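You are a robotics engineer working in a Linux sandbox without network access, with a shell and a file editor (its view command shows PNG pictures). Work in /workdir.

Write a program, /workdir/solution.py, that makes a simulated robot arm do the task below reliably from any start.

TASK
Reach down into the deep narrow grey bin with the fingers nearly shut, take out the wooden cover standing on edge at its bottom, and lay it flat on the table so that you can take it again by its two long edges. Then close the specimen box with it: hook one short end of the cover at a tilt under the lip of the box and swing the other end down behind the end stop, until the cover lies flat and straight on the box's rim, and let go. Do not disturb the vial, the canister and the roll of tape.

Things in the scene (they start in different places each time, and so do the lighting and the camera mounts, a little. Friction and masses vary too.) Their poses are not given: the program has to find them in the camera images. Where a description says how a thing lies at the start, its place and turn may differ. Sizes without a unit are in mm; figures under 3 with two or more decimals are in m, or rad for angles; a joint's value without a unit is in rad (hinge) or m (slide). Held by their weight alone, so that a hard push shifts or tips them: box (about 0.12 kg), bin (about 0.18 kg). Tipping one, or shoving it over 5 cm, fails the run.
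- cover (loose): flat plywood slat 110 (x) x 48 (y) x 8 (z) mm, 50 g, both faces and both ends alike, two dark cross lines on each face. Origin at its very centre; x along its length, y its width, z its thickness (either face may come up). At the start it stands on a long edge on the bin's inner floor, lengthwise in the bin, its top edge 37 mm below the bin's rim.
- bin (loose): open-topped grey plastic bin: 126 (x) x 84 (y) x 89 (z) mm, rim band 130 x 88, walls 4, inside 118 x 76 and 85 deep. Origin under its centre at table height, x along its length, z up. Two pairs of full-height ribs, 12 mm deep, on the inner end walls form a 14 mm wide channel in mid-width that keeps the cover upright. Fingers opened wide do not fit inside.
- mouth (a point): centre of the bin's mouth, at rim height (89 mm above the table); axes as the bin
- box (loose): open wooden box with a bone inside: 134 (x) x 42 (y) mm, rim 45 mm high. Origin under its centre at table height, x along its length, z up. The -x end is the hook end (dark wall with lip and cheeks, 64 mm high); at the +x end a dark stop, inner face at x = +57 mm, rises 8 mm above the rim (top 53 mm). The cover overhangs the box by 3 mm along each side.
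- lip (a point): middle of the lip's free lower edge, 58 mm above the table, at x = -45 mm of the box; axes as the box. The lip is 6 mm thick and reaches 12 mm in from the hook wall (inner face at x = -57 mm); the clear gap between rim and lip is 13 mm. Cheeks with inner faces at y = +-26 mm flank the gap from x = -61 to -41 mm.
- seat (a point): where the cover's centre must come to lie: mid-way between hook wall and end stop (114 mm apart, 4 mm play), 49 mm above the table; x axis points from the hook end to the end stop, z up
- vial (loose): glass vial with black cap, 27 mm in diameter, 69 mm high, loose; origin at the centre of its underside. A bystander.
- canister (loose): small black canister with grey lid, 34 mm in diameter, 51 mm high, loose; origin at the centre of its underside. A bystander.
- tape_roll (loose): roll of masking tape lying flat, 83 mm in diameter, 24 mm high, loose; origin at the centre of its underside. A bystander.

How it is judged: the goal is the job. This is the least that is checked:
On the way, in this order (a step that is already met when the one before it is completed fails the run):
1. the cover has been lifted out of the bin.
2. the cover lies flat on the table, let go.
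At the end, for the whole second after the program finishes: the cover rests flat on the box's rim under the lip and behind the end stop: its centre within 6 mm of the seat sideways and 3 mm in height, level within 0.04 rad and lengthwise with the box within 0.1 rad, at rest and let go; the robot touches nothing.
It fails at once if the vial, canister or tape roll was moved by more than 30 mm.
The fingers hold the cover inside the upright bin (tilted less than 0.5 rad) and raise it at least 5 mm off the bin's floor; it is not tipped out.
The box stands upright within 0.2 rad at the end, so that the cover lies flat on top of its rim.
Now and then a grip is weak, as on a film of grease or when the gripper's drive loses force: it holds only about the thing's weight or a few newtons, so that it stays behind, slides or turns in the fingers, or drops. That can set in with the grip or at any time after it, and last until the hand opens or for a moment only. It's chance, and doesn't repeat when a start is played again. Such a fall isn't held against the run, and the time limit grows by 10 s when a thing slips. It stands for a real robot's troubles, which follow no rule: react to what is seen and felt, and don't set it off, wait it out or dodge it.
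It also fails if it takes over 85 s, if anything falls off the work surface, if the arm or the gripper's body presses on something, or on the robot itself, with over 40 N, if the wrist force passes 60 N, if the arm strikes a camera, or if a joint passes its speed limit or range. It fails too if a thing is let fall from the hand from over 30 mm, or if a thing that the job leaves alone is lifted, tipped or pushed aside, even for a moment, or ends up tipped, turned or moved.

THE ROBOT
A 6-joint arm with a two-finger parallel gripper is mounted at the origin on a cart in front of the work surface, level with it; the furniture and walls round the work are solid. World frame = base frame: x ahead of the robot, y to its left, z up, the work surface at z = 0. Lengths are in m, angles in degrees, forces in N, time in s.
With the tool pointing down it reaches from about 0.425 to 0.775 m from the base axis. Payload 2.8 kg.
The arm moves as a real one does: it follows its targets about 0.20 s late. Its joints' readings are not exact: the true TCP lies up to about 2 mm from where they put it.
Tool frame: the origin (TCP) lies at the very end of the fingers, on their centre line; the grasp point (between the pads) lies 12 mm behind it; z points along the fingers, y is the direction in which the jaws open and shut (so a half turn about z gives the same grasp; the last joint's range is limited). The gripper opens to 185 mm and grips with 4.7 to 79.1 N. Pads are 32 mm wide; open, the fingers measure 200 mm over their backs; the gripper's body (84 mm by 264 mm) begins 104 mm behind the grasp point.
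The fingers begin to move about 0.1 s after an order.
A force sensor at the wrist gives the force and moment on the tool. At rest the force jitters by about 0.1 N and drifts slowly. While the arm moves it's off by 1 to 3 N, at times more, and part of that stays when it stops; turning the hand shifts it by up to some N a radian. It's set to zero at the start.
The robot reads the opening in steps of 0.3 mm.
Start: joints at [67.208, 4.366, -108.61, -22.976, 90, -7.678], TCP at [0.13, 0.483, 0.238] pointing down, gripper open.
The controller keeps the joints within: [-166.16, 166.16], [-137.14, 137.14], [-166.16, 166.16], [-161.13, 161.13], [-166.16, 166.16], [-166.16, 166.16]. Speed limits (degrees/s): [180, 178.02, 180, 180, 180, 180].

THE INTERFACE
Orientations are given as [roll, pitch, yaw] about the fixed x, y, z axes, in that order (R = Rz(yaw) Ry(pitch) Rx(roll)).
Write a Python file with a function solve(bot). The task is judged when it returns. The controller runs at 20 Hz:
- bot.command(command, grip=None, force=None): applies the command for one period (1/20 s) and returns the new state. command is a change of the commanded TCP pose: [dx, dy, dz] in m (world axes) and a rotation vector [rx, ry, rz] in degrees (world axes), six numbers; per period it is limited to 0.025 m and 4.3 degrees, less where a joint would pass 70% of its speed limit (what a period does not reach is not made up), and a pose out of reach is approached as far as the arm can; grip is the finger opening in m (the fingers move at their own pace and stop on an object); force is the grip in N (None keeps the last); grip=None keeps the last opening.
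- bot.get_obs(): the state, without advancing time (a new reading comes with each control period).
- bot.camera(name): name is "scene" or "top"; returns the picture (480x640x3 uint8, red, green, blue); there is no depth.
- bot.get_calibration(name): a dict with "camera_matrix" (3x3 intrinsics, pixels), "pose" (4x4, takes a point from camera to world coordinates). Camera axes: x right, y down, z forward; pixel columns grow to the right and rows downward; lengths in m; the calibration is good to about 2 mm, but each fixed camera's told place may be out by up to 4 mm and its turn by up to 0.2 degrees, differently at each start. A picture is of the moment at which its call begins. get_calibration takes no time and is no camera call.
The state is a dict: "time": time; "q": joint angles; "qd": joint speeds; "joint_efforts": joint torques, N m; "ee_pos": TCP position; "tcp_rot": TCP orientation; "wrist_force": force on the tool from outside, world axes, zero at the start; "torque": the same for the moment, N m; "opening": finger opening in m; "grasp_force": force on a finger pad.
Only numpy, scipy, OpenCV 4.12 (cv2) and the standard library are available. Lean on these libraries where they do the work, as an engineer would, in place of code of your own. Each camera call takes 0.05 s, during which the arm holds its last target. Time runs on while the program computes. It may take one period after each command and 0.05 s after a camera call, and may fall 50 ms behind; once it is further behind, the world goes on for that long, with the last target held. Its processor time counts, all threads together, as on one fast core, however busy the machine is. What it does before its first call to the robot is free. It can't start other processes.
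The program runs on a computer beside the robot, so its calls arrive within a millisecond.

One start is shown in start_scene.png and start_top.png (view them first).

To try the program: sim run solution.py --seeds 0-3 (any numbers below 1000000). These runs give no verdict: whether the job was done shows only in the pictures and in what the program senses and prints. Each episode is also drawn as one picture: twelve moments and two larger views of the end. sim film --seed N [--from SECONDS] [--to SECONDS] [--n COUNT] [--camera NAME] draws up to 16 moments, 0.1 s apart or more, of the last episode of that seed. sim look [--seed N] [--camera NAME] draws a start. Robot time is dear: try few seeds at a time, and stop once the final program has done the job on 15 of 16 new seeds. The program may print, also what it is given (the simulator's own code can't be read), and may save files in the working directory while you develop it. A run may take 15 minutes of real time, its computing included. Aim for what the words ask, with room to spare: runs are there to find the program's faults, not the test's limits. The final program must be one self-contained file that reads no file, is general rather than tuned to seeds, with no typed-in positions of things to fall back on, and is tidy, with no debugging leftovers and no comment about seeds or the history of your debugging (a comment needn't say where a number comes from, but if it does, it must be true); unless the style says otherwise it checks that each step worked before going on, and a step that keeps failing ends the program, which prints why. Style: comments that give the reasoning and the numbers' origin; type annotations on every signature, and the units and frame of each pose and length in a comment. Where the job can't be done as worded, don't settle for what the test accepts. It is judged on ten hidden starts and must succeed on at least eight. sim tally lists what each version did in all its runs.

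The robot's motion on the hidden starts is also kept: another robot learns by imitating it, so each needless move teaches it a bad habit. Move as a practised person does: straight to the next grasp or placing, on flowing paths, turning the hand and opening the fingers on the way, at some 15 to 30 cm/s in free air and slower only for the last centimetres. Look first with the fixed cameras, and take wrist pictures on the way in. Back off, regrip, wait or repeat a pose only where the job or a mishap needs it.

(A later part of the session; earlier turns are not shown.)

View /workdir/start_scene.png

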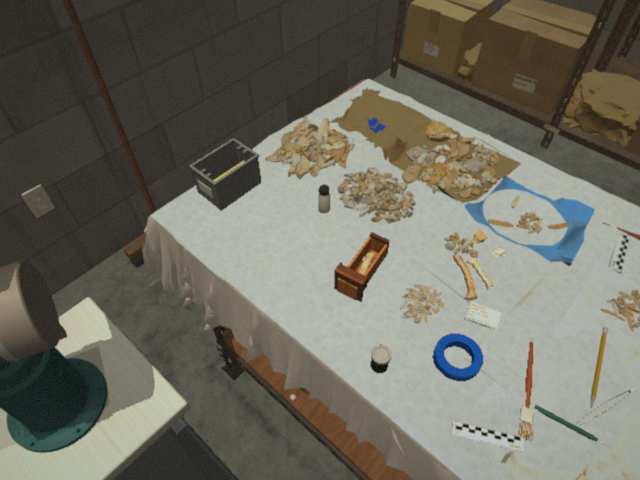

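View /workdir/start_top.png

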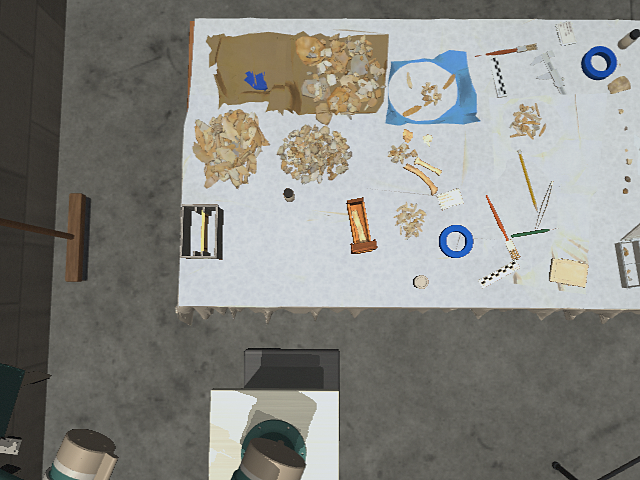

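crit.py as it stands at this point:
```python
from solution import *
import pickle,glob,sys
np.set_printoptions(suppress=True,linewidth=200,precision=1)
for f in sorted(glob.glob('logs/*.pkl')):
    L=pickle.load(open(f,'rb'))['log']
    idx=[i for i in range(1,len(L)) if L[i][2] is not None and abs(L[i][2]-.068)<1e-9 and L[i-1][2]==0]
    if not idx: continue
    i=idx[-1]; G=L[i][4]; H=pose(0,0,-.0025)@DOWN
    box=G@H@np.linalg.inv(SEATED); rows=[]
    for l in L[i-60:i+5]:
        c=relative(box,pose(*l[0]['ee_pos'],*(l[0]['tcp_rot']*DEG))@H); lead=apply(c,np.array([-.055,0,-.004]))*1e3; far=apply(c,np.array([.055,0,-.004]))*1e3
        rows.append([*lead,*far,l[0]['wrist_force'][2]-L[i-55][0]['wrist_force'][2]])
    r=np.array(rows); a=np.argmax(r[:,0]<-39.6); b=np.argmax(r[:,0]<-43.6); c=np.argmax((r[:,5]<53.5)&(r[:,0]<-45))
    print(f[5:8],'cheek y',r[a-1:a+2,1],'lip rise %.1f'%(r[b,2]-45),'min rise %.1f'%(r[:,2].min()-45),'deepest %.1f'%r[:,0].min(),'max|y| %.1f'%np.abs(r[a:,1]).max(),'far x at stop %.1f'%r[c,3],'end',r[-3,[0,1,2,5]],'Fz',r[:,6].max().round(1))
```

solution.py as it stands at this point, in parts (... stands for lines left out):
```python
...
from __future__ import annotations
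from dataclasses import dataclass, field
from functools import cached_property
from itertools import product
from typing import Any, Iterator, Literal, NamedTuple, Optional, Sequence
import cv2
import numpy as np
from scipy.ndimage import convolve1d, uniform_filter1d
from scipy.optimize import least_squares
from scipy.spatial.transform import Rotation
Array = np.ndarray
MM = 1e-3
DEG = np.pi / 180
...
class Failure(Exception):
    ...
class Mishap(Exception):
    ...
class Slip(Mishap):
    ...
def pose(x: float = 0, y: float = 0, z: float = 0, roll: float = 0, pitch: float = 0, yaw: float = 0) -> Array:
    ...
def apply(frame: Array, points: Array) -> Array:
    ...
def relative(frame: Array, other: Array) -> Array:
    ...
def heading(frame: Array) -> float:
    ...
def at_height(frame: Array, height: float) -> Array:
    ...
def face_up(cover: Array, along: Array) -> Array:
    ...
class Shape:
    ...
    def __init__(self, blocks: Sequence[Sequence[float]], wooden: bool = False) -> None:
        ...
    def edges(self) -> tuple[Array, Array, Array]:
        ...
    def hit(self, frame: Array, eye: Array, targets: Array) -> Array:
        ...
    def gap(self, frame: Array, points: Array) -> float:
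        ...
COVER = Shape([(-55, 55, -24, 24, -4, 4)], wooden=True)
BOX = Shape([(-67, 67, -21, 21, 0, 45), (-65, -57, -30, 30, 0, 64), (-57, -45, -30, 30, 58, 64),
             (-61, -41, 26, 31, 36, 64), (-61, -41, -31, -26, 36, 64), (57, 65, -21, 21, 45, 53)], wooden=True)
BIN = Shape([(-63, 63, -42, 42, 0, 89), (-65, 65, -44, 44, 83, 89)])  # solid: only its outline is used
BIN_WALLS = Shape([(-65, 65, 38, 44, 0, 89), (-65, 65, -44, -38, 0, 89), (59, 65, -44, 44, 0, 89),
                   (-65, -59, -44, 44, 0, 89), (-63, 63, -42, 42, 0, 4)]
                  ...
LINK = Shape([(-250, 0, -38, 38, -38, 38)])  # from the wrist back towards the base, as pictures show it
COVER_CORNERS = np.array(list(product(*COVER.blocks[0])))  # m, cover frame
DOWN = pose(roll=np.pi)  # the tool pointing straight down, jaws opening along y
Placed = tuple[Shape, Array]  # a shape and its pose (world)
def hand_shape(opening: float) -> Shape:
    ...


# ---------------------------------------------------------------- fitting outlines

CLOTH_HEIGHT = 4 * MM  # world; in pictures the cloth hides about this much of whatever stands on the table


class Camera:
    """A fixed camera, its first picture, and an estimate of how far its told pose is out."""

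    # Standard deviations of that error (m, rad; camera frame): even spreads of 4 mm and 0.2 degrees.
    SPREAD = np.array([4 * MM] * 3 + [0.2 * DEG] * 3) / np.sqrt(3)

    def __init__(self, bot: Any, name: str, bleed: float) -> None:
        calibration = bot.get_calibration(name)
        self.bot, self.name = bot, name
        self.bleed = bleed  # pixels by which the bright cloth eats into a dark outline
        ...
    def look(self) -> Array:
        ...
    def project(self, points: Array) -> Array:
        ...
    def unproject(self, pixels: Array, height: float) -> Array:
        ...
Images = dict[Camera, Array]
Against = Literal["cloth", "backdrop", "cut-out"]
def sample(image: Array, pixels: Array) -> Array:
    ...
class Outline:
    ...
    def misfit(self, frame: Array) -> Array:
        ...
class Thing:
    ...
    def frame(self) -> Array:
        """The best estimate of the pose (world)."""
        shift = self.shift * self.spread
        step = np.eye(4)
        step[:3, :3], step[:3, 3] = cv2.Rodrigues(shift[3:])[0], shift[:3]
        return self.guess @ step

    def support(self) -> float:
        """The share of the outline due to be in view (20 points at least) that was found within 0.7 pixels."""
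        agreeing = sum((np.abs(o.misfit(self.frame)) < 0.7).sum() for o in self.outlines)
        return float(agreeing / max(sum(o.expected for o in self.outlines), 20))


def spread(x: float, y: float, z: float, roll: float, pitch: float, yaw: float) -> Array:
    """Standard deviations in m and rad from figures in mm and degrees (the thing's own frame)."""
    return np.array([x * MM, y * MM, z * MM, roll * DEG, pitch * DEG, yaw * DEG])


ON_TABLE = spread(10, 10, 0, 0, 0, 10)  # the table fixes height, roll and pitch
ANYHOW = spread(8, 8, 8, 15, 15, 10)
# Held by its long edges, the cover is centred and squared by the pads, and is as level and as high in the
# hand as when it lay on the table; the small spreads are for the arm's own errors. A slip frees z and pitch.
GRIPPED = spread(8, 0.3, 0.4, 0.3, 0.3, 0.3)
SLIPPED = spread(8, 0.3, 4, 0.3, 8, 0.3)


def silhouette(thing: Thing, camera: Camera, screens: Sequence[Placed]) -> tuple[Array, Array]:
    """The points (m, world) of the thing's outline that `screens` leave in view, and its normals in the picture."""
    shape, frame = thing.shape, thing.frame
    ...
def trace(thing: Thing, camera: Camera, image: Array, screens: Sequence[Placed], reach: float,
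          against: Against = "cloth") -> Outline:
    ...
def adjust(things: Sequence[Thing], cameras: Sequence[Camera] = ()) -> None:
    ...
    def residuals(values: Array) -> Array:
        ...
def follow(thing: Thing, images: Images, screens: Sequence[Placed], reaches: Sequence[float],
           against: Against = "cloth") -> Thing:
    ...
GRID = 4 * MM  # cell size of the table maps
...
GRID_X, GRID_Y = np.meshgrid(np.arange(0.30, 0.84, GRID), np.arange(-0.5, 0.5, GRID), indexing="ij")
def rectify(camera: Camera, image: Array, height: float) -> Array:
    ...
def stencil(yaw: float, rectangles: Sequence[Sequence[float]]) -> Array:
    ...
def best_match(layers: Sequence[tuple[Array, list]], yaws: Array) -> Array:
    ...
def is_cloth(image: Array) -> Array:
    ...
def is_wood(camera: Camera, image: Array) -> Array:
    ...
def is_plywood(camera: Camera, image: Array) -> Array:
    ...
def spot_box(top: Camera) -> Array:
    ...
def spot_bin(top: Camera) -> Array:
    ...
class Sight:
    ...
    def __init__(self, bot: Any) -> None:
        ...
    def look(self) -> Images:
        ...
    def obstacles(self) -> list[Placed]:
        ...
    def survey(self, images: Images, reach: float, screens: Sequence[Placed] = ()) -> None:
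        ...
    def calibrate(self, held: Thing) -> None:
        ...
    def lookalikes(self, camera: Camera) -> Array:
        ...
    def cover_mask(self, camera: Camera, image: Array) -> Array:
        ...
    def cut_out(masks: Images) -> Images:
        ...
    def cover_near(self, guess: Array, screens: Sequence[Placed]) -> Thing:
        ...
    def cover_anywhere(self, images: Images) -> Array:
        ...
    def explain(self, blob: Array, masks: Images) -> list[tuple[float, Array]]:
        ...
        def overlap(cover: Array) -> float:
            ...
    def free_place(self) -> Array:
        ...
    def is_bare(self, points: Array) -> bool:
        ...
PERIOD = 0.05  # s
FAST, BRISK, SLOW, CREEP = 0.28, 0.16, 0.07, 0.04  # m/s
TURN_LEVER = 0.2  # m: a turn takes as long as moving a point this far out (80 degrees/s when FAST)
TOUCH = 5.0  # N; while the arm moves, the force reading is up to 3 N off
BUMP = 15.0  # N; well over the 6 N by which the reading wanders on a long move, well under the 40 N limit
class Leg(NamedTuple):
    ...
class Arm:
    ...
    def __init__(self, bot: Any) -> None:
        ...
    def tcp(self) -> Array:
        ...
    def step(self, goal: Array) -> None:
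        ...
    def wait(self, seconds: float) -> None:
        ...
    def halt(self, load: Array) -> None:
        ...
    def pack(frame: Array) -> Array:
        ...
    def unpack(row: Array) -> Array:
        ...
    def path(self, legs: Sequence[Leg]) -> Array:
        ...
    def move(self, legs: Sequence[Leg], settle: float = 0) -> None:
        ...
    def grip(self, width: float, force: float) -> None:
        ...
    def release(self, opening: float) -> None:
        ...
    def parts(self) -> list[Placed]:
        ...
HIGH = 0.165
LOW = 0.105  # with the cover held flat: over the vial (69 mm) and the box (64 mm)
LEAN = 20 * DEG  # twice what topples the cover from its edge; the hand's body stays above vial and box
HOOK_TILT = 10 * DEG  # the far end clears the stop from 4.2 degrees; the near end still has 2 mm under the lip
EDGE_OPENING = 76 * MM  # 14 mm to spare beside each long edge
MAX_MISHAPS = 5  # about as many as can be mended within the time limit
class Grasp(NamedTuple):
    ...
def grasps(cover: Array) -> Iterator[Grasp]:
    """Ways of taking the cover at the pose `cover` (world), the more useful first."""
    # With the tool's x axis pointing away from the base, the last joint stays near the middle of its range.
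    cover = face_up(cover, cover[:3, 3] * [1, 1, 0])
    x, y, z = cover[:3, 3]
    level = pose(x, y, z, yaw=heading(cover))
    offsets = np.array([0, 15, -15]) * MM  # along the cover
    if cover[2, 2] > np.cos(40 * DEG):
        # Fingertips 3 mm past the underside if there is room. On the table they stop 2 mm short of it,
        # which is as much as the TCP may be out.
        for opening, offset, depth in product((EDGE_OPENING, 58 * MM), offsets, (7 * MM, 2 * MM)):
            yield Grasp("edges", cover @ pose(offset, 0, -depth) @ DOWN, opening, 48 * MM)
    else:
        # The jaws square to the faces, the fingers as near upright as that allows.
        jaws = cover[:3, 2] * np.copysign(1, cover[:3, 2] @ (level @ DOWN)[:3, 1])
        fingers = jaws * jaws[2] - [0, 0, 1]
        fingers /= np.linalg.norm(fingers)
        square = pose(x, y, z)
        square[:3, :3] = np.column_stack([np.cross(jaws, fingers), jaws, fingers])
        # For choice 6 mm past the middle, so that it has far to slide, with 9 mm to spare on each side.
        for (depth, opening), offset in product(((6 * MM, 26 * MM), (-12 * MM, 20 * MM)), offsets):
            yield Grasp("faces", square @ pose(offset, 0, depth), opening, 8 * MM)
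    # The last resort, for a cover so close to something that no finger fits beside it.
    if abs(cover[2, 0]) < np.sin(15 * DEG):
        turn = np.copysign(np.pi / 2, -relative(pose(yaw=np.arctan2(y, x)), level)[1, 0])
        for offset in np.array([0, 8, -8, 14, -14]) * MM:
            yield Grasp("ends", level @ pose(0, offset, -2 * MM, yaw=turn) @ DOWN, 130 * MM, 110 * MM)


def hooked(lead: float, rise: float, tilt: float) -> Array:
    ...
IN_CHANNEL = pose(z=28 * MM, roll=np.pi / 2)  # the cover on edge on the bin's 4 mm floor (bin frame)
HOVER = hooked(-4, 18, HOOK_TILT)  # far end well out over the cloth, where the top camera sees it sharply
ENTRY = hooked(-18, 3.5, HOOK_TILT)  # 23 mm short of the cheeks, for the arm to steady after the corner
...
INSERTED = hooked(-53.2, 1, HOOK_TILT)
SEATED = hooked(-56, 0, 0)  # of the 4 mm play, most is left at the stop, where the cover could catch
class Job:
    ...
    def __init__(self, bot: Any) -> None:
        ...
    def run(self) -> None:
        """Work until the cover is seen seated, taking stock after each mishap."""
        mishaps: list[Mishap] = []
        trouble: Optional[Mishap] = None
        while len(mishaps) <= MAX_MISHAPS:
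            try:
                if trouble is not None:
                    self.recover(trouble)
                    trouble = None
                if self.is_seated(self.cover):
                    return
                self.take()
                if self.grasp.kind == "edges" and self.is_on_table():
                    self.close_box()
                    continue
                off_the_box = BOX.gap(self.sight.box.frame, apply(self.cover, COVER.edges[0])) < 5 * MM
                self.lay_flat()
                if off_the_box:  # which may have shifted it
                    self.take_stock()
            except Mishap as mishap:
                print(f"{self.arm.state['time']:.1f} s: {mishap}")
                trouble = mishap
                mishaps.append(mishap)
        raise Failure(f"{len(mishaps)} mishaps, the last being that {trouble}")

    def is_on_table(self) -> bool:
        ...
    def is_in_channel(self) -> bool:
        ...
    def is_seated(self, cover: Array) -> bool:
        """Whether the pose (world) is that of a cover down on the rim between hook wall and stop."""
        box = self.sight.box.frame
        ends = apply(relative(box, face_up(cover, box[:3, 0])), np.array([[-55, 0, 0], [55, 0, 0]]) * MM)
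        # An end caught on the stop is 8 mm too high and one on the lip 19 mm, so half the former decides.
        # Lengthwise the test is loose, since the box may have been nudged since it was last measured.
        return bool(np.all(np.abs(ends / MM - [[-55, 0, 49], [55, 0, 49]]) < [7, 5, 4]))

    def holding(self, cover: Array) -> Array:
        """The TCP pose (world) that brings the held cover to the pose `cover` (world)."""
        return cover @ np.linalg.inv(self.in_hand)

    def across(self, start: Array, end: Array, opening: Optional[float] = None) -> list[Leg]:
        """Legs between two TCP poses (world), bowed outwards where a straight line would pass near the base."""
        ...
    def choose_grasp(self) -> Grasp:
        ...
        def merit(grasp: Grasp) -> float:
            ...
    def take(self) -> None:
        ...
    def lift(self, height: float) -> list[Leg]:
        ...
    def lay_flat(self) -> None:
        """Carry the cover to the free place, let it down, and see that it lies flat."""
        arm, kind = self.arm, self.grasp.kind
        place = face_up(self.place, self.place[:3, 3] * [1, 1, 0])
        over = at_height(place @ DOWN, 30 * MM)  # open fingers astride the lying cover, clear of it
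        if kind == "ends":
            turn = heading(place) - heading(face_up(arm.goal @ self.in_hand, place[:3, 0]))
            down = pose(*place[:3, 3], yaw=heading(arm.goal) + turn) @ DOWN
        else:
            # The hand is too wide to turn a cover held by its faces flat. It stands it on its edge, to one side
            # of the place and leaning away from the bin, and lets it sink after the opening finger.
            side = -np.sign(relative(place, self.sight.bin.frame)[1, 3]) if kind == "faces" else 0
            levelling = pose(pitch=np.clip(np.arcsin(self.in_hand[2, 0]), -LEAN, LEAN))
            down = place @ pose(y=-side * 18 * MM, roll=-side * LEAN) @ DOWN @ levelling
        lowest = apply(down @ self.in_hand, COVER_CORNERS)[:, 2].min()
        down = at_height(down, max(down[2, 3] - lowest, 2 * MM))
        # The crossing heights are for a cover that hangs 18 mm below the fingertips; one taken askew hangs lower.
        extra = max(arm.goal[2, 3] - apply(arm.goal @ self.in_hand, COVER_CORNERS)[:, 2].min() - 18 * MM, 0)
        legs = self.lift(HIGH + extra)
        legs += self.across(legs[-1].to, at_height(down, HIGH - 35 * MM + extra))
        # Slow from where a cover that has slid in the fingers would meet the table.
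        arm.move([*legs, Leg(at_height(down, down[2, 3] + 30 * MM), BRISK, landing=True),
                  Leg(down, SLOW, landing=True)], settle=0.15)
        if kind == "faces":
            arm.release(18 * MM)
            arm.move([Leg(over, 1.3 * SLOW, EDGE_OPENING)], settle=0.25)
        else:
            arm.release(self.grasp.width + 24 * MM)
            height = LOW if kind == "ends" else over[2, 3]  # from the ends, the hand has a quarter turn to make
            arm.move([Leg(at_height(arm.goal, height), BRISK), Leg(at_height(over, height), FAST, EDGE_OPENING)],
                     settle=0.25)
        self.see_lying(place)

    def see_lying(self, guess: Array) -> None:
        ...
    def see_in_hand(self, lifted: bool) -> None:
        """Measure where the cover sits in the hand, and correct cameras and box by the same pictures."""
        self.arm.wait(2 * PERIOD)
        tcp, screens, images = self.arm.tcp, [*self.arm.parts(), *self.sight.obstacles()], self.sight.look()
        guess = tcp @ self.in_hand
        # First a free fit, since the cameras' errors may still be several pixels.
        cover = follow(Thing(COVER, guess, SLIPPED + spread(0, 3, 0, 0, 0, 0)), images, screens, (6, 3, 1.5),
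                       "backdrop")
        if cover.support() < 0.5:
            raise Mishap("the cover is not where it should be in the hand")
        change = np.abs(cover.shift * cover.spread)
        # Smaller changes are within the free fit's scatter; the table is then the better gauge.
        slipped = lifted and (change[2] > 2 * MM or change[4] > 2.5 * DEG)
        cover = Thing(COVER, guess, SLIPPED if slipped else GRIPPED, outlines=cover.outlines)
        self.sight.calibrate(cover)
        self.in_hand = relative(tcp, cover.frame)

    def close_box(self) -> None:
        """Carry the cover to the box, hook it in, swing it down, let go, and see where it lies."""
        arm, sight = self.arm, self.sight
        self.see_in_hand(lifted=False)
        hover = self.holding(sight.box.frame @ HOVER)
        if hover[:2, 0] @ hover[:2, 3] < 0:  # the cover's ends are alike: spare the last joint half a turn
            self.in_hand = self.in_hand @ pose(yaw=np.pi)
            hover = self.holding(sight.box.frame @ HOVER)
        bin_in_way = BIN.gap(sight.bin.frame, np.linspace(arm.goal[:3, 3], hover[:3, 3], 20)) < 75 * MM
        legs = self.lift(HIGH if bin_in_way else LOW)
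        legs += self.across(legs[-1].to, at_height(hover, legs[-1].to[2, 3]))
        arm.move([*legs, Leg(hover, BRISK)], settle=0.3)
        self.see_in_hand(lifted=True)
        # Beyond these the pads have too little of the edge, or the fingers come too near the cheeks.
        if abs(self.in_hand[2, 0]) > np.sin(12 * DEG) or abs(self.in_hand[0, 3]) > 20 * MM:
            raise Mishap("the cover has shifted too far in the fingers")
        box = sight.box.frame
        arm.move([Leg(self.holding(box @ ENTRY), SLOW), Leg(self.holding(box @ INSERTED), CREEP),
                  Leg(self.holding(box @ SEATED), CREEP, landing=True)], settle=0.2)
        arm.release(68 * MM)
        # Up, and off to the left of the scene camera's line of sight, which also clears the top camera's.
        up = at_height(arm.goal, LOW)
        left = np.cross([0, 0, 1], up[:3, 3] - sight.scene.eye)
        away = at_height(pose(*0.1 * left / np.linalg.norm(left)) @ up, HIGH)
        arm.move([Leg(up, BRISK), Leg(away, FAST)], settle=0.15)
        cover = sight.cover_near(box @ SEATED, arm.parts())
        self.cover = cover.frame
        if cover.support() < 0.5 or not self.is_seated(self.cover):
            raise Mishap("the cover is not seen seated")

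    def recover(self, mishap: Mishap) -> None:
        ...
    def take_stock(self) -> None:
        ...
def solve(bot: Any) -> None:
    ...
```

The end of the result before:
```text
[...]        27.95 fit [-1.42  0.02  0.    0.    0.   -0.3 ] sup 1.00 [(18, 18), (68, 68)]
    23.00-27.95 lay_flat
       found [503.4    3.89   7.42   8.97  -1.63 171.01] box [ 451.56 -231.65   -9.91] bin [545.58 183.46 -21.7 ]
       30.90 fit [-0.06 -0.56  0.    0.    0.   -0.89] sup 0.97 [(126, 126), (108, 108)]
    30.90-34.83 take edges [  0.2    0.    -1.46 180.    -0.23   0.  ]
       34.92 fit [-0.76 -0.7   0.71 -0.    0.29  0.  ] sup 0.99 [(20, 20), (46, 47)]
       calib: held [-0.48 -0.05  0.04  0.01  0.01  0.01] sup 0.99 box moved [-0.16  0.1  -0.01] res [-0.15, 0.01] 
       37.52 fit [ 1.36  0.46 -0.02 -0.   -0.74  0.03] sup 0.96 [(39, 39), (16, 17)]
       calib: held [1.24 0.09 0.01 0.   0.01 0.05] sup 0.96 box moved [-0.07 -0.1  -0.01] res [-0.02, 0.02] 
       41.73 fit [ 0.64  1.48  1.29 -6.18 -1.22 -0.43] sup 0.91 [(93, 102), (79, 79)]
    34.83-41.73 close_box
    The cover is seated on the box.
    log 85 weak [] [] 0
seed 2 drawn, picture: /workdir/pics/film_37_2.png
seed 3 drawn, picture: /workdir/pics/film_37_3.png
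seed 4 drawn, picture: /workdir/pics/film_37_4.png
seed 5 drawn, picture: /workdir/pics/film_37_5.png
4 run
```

```bash
cd /workdir; python3 - <<'E'
s=open('solution.py').read()
def rep(a,b):
    global s
    assert s.count(a)>=1,a
    s=s.replace(a,b)
def between(a,b,new):
    global s
    i=s.index(a); j=s.index(b,i); s=s[:i]+new+s[j:]
rep("offsets = np.array([0, 15, -15]) * MM  # along the cover","offsets = np.array([0, 15, -15, 30, -30, 45, -45]) * MM  # along the cover")
rep('''        for (depth, opening), offset in product(((6 * MM, 26 * MM), (-12 * MM, 20 * MM)), offsets):
            yield Grasp("faces", square @ pose(offset, 0, depth), opening, 8 * MM)''','''        for offset, (depth, opening) in product(offsets, ((6 * MM, 26 * MM), (-12 * MM, 20 * MM))):
            yield Grasp("faces", pose(*offset * cover[:3, 0]) @ square @ pose(z=depth), opening, 8 * MM)''')
rep("for opening, offset, depth in product((EDGE_OPENING, 58 * MM), offsets, (7 * MM, 2 * MM))","for offset, opening, depth in product(offsets, (EDGE_OPENING, 58 * MM), (7 * MM, 2 * MM))")
rep('''@ DOWN @ levelling
''','''@ DOWN @ levelling
            down = pose(*-place[:3, 0] * relative(place, down @ self.in_hand)[0, 3]) @ down  # centred lengthwise
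''')
rep('''if self.grasp.kind == "edges" and self.is_on_table():''','''if self.grasp.kind == "edges" and self.is_on_table() and self.is_well_held():''')
rep('''        # Beyond these the pads have too little of the edge, or the fingers come too near the cheeks.
        if abs(self.in_hand[2, 0]) > np.sin(12 * DEG) or abs(self.in_hand[0, 3]) > 20 * MM:
''','''        if not self.is_well_held():
''')
rep('''    def holding(''','''    def is_well_held(self) -> bool:
        """Whether the pads have enough of the long edges, and are far enough from the ends to clear the cheeks."""
        return bool(abs(self.in_hand[2, 0]) < np.sin(12 * DEG) and abs(self.in_hand[0, 3]) < 20 * MM)

    def holding(''')
rep("GRIPPED = spread(8,","GRIPPED = spread(2,")
between('''    def support(self)''','def spread(','''    def expected(self) -> int:
        """How many points of the outline were due to be in view."""
        return sum(o.expected for o in self.outlines)

    def support(self) -> float:
        """The share of those points, or of FEW_POINTS if that is more, that was found within 0.7 pixels."""
        agreeing = sum((np.abs(o.misfit(self.frame)) < 0.7).sum() for o in self.outlines)
        return float(agreeing / max(self.expected(), FEW_POINTS))


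''')
rep("\n\n\nclass Camera:","\nFEW_POINTS = 20  # 60 mm of outline; less than this fixes no pose\n\n\nclass Camera:")
rep('''        if cover.support() < 0.5:
            raise Mishap("the cover is not where''','''        if lifted and cover.expected() < FEW_POINTS:
            return  # too much clutter behind it, so the measurement on the table stands
        if cover.support() < 0.5:
            raise Mishap("the cover is not where''')
rep("(change[2] > 2 * MM or change[4] > 2.5 * DEG)","(change[0] > 4 * MM or change[2] > 2.5 * MM or change[4] > 2.5 * DEG)")
open('solution.py','w').write(s)
E
echo '{"395":[{"phase":"lay_flat","when":"z>0.135","n":4},{"phase":"close_box","when":"d>0.06 and abs(lead[1])<0.06"}]}' > cfg.json; rm logs/*
sim run dev.py --seeds 3; sim run dev.py --seeds 6-13; python3 crit.py
```

```text
seed 3: ran (34.35 s, 1.15 s of it while the program computed)
  peaks (forces smoothed over 0.04 s; joint_speed as a share of its limit): {'wrist_N': 8.38, 'joint_speed': 0.58}
  printed:
    fault [{'phase': 'lay_flat', 'when': 'z>0.135', 'n': 4}, {'phase': 'close_box', 'when': 'd>0.06 and abs(lead[1])<0.06'}]
    0.00-4.08 take faces [-0.21  0.   -5.3  90.   -0.23  0.  ]
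       inject at 5.22
    5.6 s: the cover slipped out of the fingers
       found [507.23  87.69  70.92  80.8   37.37 152.23] box [ 507.52 -154.27    3.76] bin [508.96 122.26 -22.79]
    5.62-8.22 recover
    8.22-11.00 take faces [-23.37   0.    31.13  90.    37.53   0.  ]
       15.75 fit [-7.02  9.3   0.    0.    0.   -4.9 ] sup 0.98 [(13, 15), (75, 75)]
    11.00-15.75 lay_flat
    15.75-17.10 take edges [  0.96   0.    -3.35 180.    -0.02   0.  ]
       17.20 fit [-0.1  -0.85  1.03 -0.01  0.29  0.  ] sup 0.95 [(11, 13), (49, 50)]
       calib: held [-0.02 -0.01  0.04 -0.    0.01  0.  ] sup 0.92 box moved [ 0.11  0.23 -0.01] res [-0.06, 0.28] 
       inject at 18.70
    19.1 s: the cover slipped out of the fingers
       found [ 575.44  -68.2     8.66    9.37   -0.48 -179.26] box [ 508.38 -154.25    3.52] bin [506.24 120.25 -23.54]
       22.70 fit [-0.69 -0.9   0.    0.    0.   -0.74] sup 0.93 [(111, 111), (108, 108)]
    19.15-22.70 recover
    22.70-26.65 take edges [ -0.21   0.    -0.87 180.    -0.22   0.  ]
       26.75 fit [-0.35  0.34  0.52 -0.02 -1.15 -0.07] sup 0.95 [(13, 13), (64, 66)]
       calib: held [ 0.09  0.05  0.03 -0.03 -0.08 -0.03] sup 0.92 box moved [-0.11 -0.29 -0.01] res [-0.11, 0.04] 
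       28.75 fit [ 1.27  0.37  2.13 -0.01 -1.58  0.14] sup 0.97 [(45, 47), (24, 24)]
       calib: held [1.19 0.16 0.2  0.02 0.   0.09] sup 0.93 box moved [ 0.08 -0.27 -0.02] res [-0.02, 0.1] 
       32.95 fit [ 0.83  0.48  0.23 -2.95 -2.42 -0.21] sup 0.89 [(64, 65), (76, 76)]
    26.65-32.95 close_box
    The cover is seated on the box.
    log 395 weak [10.95] [31.45] 91
seed 3 drawn, picture: /workdir/pics/film_38_3.png
1 run
seed 6: ran (18.84 s, 0.49 s of it while the program computed)
  peaks (forces smoothed over 0.04 s; joint_speed as a share of its limit): {'wrist_N': 7.42, 'joint_speed': 0.24}
  printed:
    0.00-5.09 take faces [-0.22  0.   -5.26 90.   -0.23  0.  ]
       9.64 fit [-2.74 -4.96  0.    0.    0.    0.36] sup 0.99 [(21, 21), (78, 78)]
    5.09-9.64 lay_flat
    9.64-10.89 take edges [  0.65   0.    -3.15 180.    -0.03   0.  ]
       10.99 fit [ 0.47  0.37 -0.38  0.01  0.04 -0.01] sup 0.98 [(15, 15), (48, 48)]
       calib: held [ 0.12  0.02 -0.03 -0.   -0.01 -0.03] sup 0.98 box moved [-0.13  0.1  -0.05] res [-0.05, -0.09] 
       13.29 fit [-0.24  0.91 -1.58 -0.01  0.9  -0.02] sup 0.98 [(57, 57), (8, 9)]
       calib: held [-0.2   0.05 -0.02 -0.01 -0.01  0.01] sup 0.98 box moved [ 0.08 -0.25  0.01] res [0.04, -0.09] 
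       17.44 fit [ 1.07 -1.93  1.36 -5.72 -0.9  -0.76] sup 0.88 [(80, 81), (78, 79)]
    10.89-17.44 close_box
    The cover is seated on the box.
    log 729 weak [] [] 0
seed 7: ran (17.89 s, 0.49 s of it while the program computed)
  peaks (forces smoothed over 0.04 s; joint_speed as a share of its limit): {'wrist_N': 7.38, 'joint_speed': 0.26}
  printed:
    0.00-3.99 take faces [-0.18  0.   -5.36 90.   -0.24  0.  ]
       8.54 fit [-0.38  3.23  0.    0.    0.   -0.07] sup 0.88 [(0, 0), (69, 69)]
    3.99-8.54 lay_flat
    8.54-9.79 take edges [  0.45   0.    -2.09 180.    -0.14   0.  ]
       9.89 fit [ 0.6   0.68  0.72 -0.    0.47 -0.  ] sup 0.77 [(0, 0), (40, 44)]
       calib: held [ 0.48  0.01  0.02 -0.    0.01 -0.02] sup 0.77 box moved [-0.93 -1.35  0.06] res [0.22] 
       12.34 fit [-1.01  0.41 -0.27 -0.    0.53  0.09] sup 0.96 [(55, 57), (18, 19)]
       calib: held [-0.32  0.04  0.05  0.01  0.02  0.06] sup 0.96 box moved [ 0.41 -0.26 -0.02] res [0.02, 0.15] 
       16.49 fit [ 0.69  2.06  0.34 -3.12 -1.17 -0.4 ] sup 0.92 [(91, 92), (78, 78)]
    9.79-16.49 close_box
    The cover is seated on the box.
    log 606 weak [] [] 0
seed 8: ran (18.92 s, 0.52 s of it while the program computed)
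  peaks (forces smoothed over 0.04 s; joint_speed as a share of its limit): {'wrist_N': 7.12, 'joint_speed': 0.24}
  printed:
    0.00-5.07 take faces [-0.23  0.   -5.23 90.   -0.23  0.  ]
       9.82 fit [-0.42 -0.77  0.    0.    0.   -0.02] sup 0.99 [(27, 28), (79, 79)]
    5.07-9.82 lay_flat
    9.82-11.07 take edges [  0.18   0.    -1.83 180.    -0.14   0.  ]
       11.17 fit [-0.    0.79  0.23 -0.01 -0.32 -0.04] sup 0.97 [(23, 24), (64, 66)]
       calib: held [ 0.1   0.01  0.1  -0.   -0.03  0.  ] sup 0.97 box moved [ 0.03 -0.77 -0.01] res [-0.05, -0.02] 
       13.32 fit [ 0.5  -0.29  0.32  0.   -0.4   0.02] sup 1.00 [(45, 45), (23, 23)]
       calib: held [ 0.3  -0.02 -0.01 -0.   -0.    0.02] sup 1.00 box moved [-0.19  0.07  0.01] res [-0.04, -0.01] 
       17.52 fit [ 0.57 -0.08  1.67  3.26 -0.6  -0.49] sup 0.85 [(70, 71), (76, 76)]
    11.07-17.52 close_box
    The cover is seated on the box.
    log 244 weak [] [] 0
seed 9: ran (23.97 s, 0.97 s of it while the program computed)
  peaks (forces smoothed over 0.04 s; joint_speed as a share of its limit): {'wrist_N': 9.14, 'joint_speed': 0.28}
  printed:
    0.00-4.02 take faces [-0.31  0.   -5.23 90.   -0.26  0.  ]
       8.37 fit [0.05 2.49 0.   0.   0.   0.17] sup 0.88 [(21, 21), (75, 76)]
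    4.02-8.37 lay_flat
    8.37-9.62 take edges [  0.65   0.    -2.98 180.    -0.04   0.  ]
       9.72 fit [-0.51  1.43  1.48 -0.   -0.51  0.04] sup 0.78 [(20, 20), (58, 59)]
       calib: held [-0.18  0.05  0.12  0.01 -0.    0.09] sup 0.70 box moved [ 0.24 -2.01 -0.02] res [-0.12, 0.43] 
    10.2 s: the cover slipped out of the fingers
       11.17 fit [0.92 0.3  0.   0.   0.   0.29] sup 0.90 [(16, 16), (80, 80)]
    10.22-11.17 recover
    11.17-12.42 take edges [ -0.14   0.    -2.21 180.    -0.07   0.  ]
       12.52 fit [-0.46 -0.39  1.3  -0.   -0.4   0.02] sup 0.75 [(20, 20), (59, 60)]
       calib: held [-0.19  0.02  0.09  0.01 -0.01  0.06] sup 0.71 box moved [ 0.14 -0.01 -0.01] res [-0.1, 0.39] 
       15.62 fit [ 0.6  -0.62  0.37  0.   -0.01  0.  ] sup 0.99 [(51, 51), (20, 21)]
       calib: held [ 0.42 -0.13 -0.02  0.   -0.01 -0.02] sup 0.99 box moved [-0.2   0.26  0.02] res [-0.04, 0.06] 
       19.82 fit [ 1.02  1.52 -0.86 -1.52 -3.58 -1.61] sup 0.88 [(54, 58), (68, 68)]
    19.8 s: the cover is not seen seated
       found [ 537.53 -130.66   48.34    0.37   -2.3    11.79] box [ 536.51 -132.83   12.5 ] bin [501.28 126.41  20.12]
    19.82-22.07 recover
    The cover is seated on the box.
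    log 437 weak [9.87] [10.17] 7
seed 10: ran (18.71 s, 0.46 s of it while the program computed)
  peaks (forces smoothed over 0.04 s; joint_speed as a share of its limit): {'wrist_N': 6.28, 'joint_speed': 0.51}
  printed:
    0.00-5.16 take faces [-0.32  0.   -5.28 90.   -0.19  0.  ]
       9.66 fit [ 1.68 -2.    0.    0.    0.    0.34] sup 0.99 [(7, 8), (70, 70)]
    5.16-9.66 lay_flat
    9.66-10.91 take edges [  1.13   0.    -2.63 180.    -0.03   0.  ]
       11.01 fit [ 0.67  0.99  1.23  0.01 -1.34 -0.  ] sup 1.00 [(0, 0), (45, 45)]
       calib: held [ 0.28  0.05  0.07  0.01  0.01 -0.02] sup 1.00 box moved [-0.12 -0.26 -0.01] res [-0.05] 
       13.16 fit [-0.21  0.29  0.11 -0.01 -1.15  0.02] sup 1.00 [(43, 43), (28, 28)]
       calib: held [-0.12  0.04  0.   -0.06 -0.11  0.15] sup 1.00 box moved [ 0.08 -0.21 -0.02] res [0.04, 0.13] 
       17.31 fit [ 1.7  -1.31  0.72 -1.98 -1.04 -0.95] sup 0.91 [(82, 82), (80, 81)]
    10.91-17.31 close_box
    The cover is seated on the box.
    log 687 weak [] [] 0
seed 11: ran (18.52 s, 0.47 s of it while the program computed)
  peaks (forces smoothed over 0.04 s; joint_speed as a share of its limit): {'wrist_N': 9.53, 'joint_speed': 0.28}
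  printed:
    0.00-4.92 take faces [-0.23  0.   -5.36 90.   -0.27  0.  ]
       9.47 fit [-0.2  -4.81  0.    0.    0.    0.11] sup 0.97 [(26, 27), (80, 82)]
    4.92-9.47 lay_flat
    9.47-10.72 take edges [  1.01   0.    -2.73 180.    -0.03   0.  ]
       10.82 fit [ 0.09 -1.54 -0.09  0.   -0.59 -0.01] sup 0.94 [(10, 10), (40, 43)]
       calib: held [-0.04 -0.02 -0.04 -0.   -0.02  0.03] sup 0.92 box moved [-0.05  1.96 -0.03] res [0.05, 0.04] 
       12.97 fit [-0.14  0.15  1.51 -0.02 -0.99 -0.01] sup 0.96 [(37, 38), (32, 33)]
       calib: held [ 0.25  0.1   0.21 -0.03 -0.03  0.02] sup 0.96 box moved [ 0.35 -0.46 -0.01] res [0.09, 0.1] 
       17.12 fit [ 1.92 -1.09  0.65 -1.9  -0.68 -0.65] sup 0.95 [(82, 83), (81, 81)]
    10.72-17.12 close_box
    The cover is seated on the box.
    log 172 weak [] [] 0
seed 12: ran (17.78 s, 0.48 s of it while the program computed)
  peaks (forces smoothed over 0.04 s; joint_speed as a share of its limit): {'wrist_N': 7.84, 'joint_speed': 0.3}
  printed:
    0.00-3.88 take faces [-0.17  0.   -5.36 90.   -0.22  0.  ]
       8.28 fit [ 1.97  1.59  0.    0.    0.   -0.12] sup 0.99 [(24, 24), (71, 71)]
    3.88-8.28 lay_flat
    8.28-9.53 take edges [  0.59   0.    -2.01 180.    -0.14   0.  ]
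       9.63 fit [ 0.2   0.24  0.15 -0.01  0.48 -0.03] sup 1.00 [(22, 22), (43, 43)]
       calib: held [ 0.11  0.02  0.07  0.01  0.03 -0.06] sup 1.00 box moved [-0.12 -0.36  0.  ] res [-0.03, 0.07] 
       12.23 fit [-0.01 -0.02  0.83  0.    0.08  0.07] sup 0.97 [(52, 54), (19, 19)]
       calib: held [ 0.22  0.03  0.09  0.02  0.03 -0.02] sup 0.97 box moved [ 0.08 -0.14 -0.01] res [0.02, 0.1] 
       16.38 fit [ 1.07  2.2   0.89 -2.85 -1.97 -1.04] sup 0.93 [(83, 84), (78, 78)]
    9.53-16.38 close_box
    The cover is seated on the box.
    log 522 weak [] [] 0
seed 13: ran (17.77 s, 0.47 s of it while the program computed)
  peaks (forces smoothed over 0.04 s; joint_speed as a share of its limit): {'wrist_N': 6.8, 'joint_speed': 0.37}
  printed:
    0.00-4.02 take faces [-0.13  0.   -5.34 90.   -0.2   0.  ]
       8.47 fit [ 2.61  8.04  0.    0.    0.   -0.42] sup 1.00 [(12, 12), (68, 68)]
    4.02-8.47 lay_flat
    8.47-9.72 take edges [  0.54   0.    -1.95 180.    -0.23   0.  ]
       9.82 fit [-0.24  1.03  0.07 -0.01 -0.15 -0.08] sup 0.94 [(23, 24), (46, 47)]
       calib: held [ 0.01  0.03  0.01 -0.01  0.   -0.09] sup 0.94 box moved [ 0.22 -0.97 -0.  ] res [-0.02, 0.18] 
       12.17 fit [ 0.69  0.39  1.11 -0.01 -1.49  0.01] sup 1.00 [(50, 50), (18, 18)]
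       calib: held [0.54 0.07 0.06 0.   0.01 0.01] sup 1.00 box moved [-0.16 -0.25 -0.02] res [0.0, -0.01] 
       16.37 fit [-0.2   1.72  1.71 -7.13 -1.68 -1.71] sup 0.80 [(76, 78), (77, 78)]
    9.72-16.37 close_box
    The cover is seated on the box.
    log 963 weak [] [] 0
seed 6 drawn, picture: /workdir/pics/film_46_6.png
seed 7 drawn, picture: /workdir/pics/film_46_7.png
seed 8 drawn, picture: /workdir/pics/film_46_8.png
seed 9 drawn, picture: /workdir/pics/film_46_9.png
seed 10 drawn, picture: /workdir/pics/film_46_10.png
seed 11 drawn, picture: /workdir/pics/film_46_11.png
seed 12 drawn, picture: /workdir/pics/film_46_12.png
seed 13 drawn, picture: /workdir/pics/film_46_13.png
8 run
172 cheek y [0.5 0.6 0.6] lip rise 1.9 min rise -0.7 deepest -57.4 max|y| 0.8 far x at stop 52.7 end [-54.1  -0.8  45.4  45.7] Fz 1.5
244 cheek y [-0.5 -0.3 -0. ] lip rise 2.1 min rise -0.3 deepest -56.8 max|y| 1.1 far x at stop 53.0 end [-54.4  -0.6  45.4  45.6] Fz 3.5
395 cheek y [-0.4 -0.4 -0.4] lip rise 2.1 min rise -0.5 deepest -57.1 max|y| 1.1 far x at stop 52.6 end [-54.3   1.   45.6  45.8] Fz 1.4
437 cheek y [-0.  -0.1 -0.3] lip rise 2.2 min rise -0.2 deepest -56.5 max|y| 1.0 far x at stop 53.5 end [-54.5   1.   45.5  45.9] Fz 2.6
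522 cheek y [ 0.1  0.  -0. ] lip rise 1.2 min rise -0.6 deepest -56.3 max|y| 2.1 far x at stop 53.5 end [-54.6   2.1  45.5  45.7] Fz 4.0
606 cheek y [-0.4 -0.4 -0.4] lip rise 1.4 min rise -0.6 deepest -56.5 max|y| 1.9 far x at stop 53.3 end [-54.5   1.8  45.5  45.7] Fz 2.0
687 cheek y [0.3 0.4 0.4] lip rise 2.1 min rise -0.4 deepest -57.3 max|y| 1.2 far x at stop 52.4 end [-53.8  -1.2  45.4  45.7] Fz 1.9
729 cheek y [0.7 0.7 0.7] lip rise 2.2 min rise -0.3 deepest -57.0 max|y| 1.6 far x at stop 52.7 end [-54.   -1.6  45.3  45.5] Fz 2.0
963 cheek y [-0.6 -0.6 -0.5] lip rise 2.0 min rise -0.3 deepest -56.6 max|y| 1.7 far x at stop 53.1 end [-54.6   1.7  45.3  45.6] Fz 2.1
```

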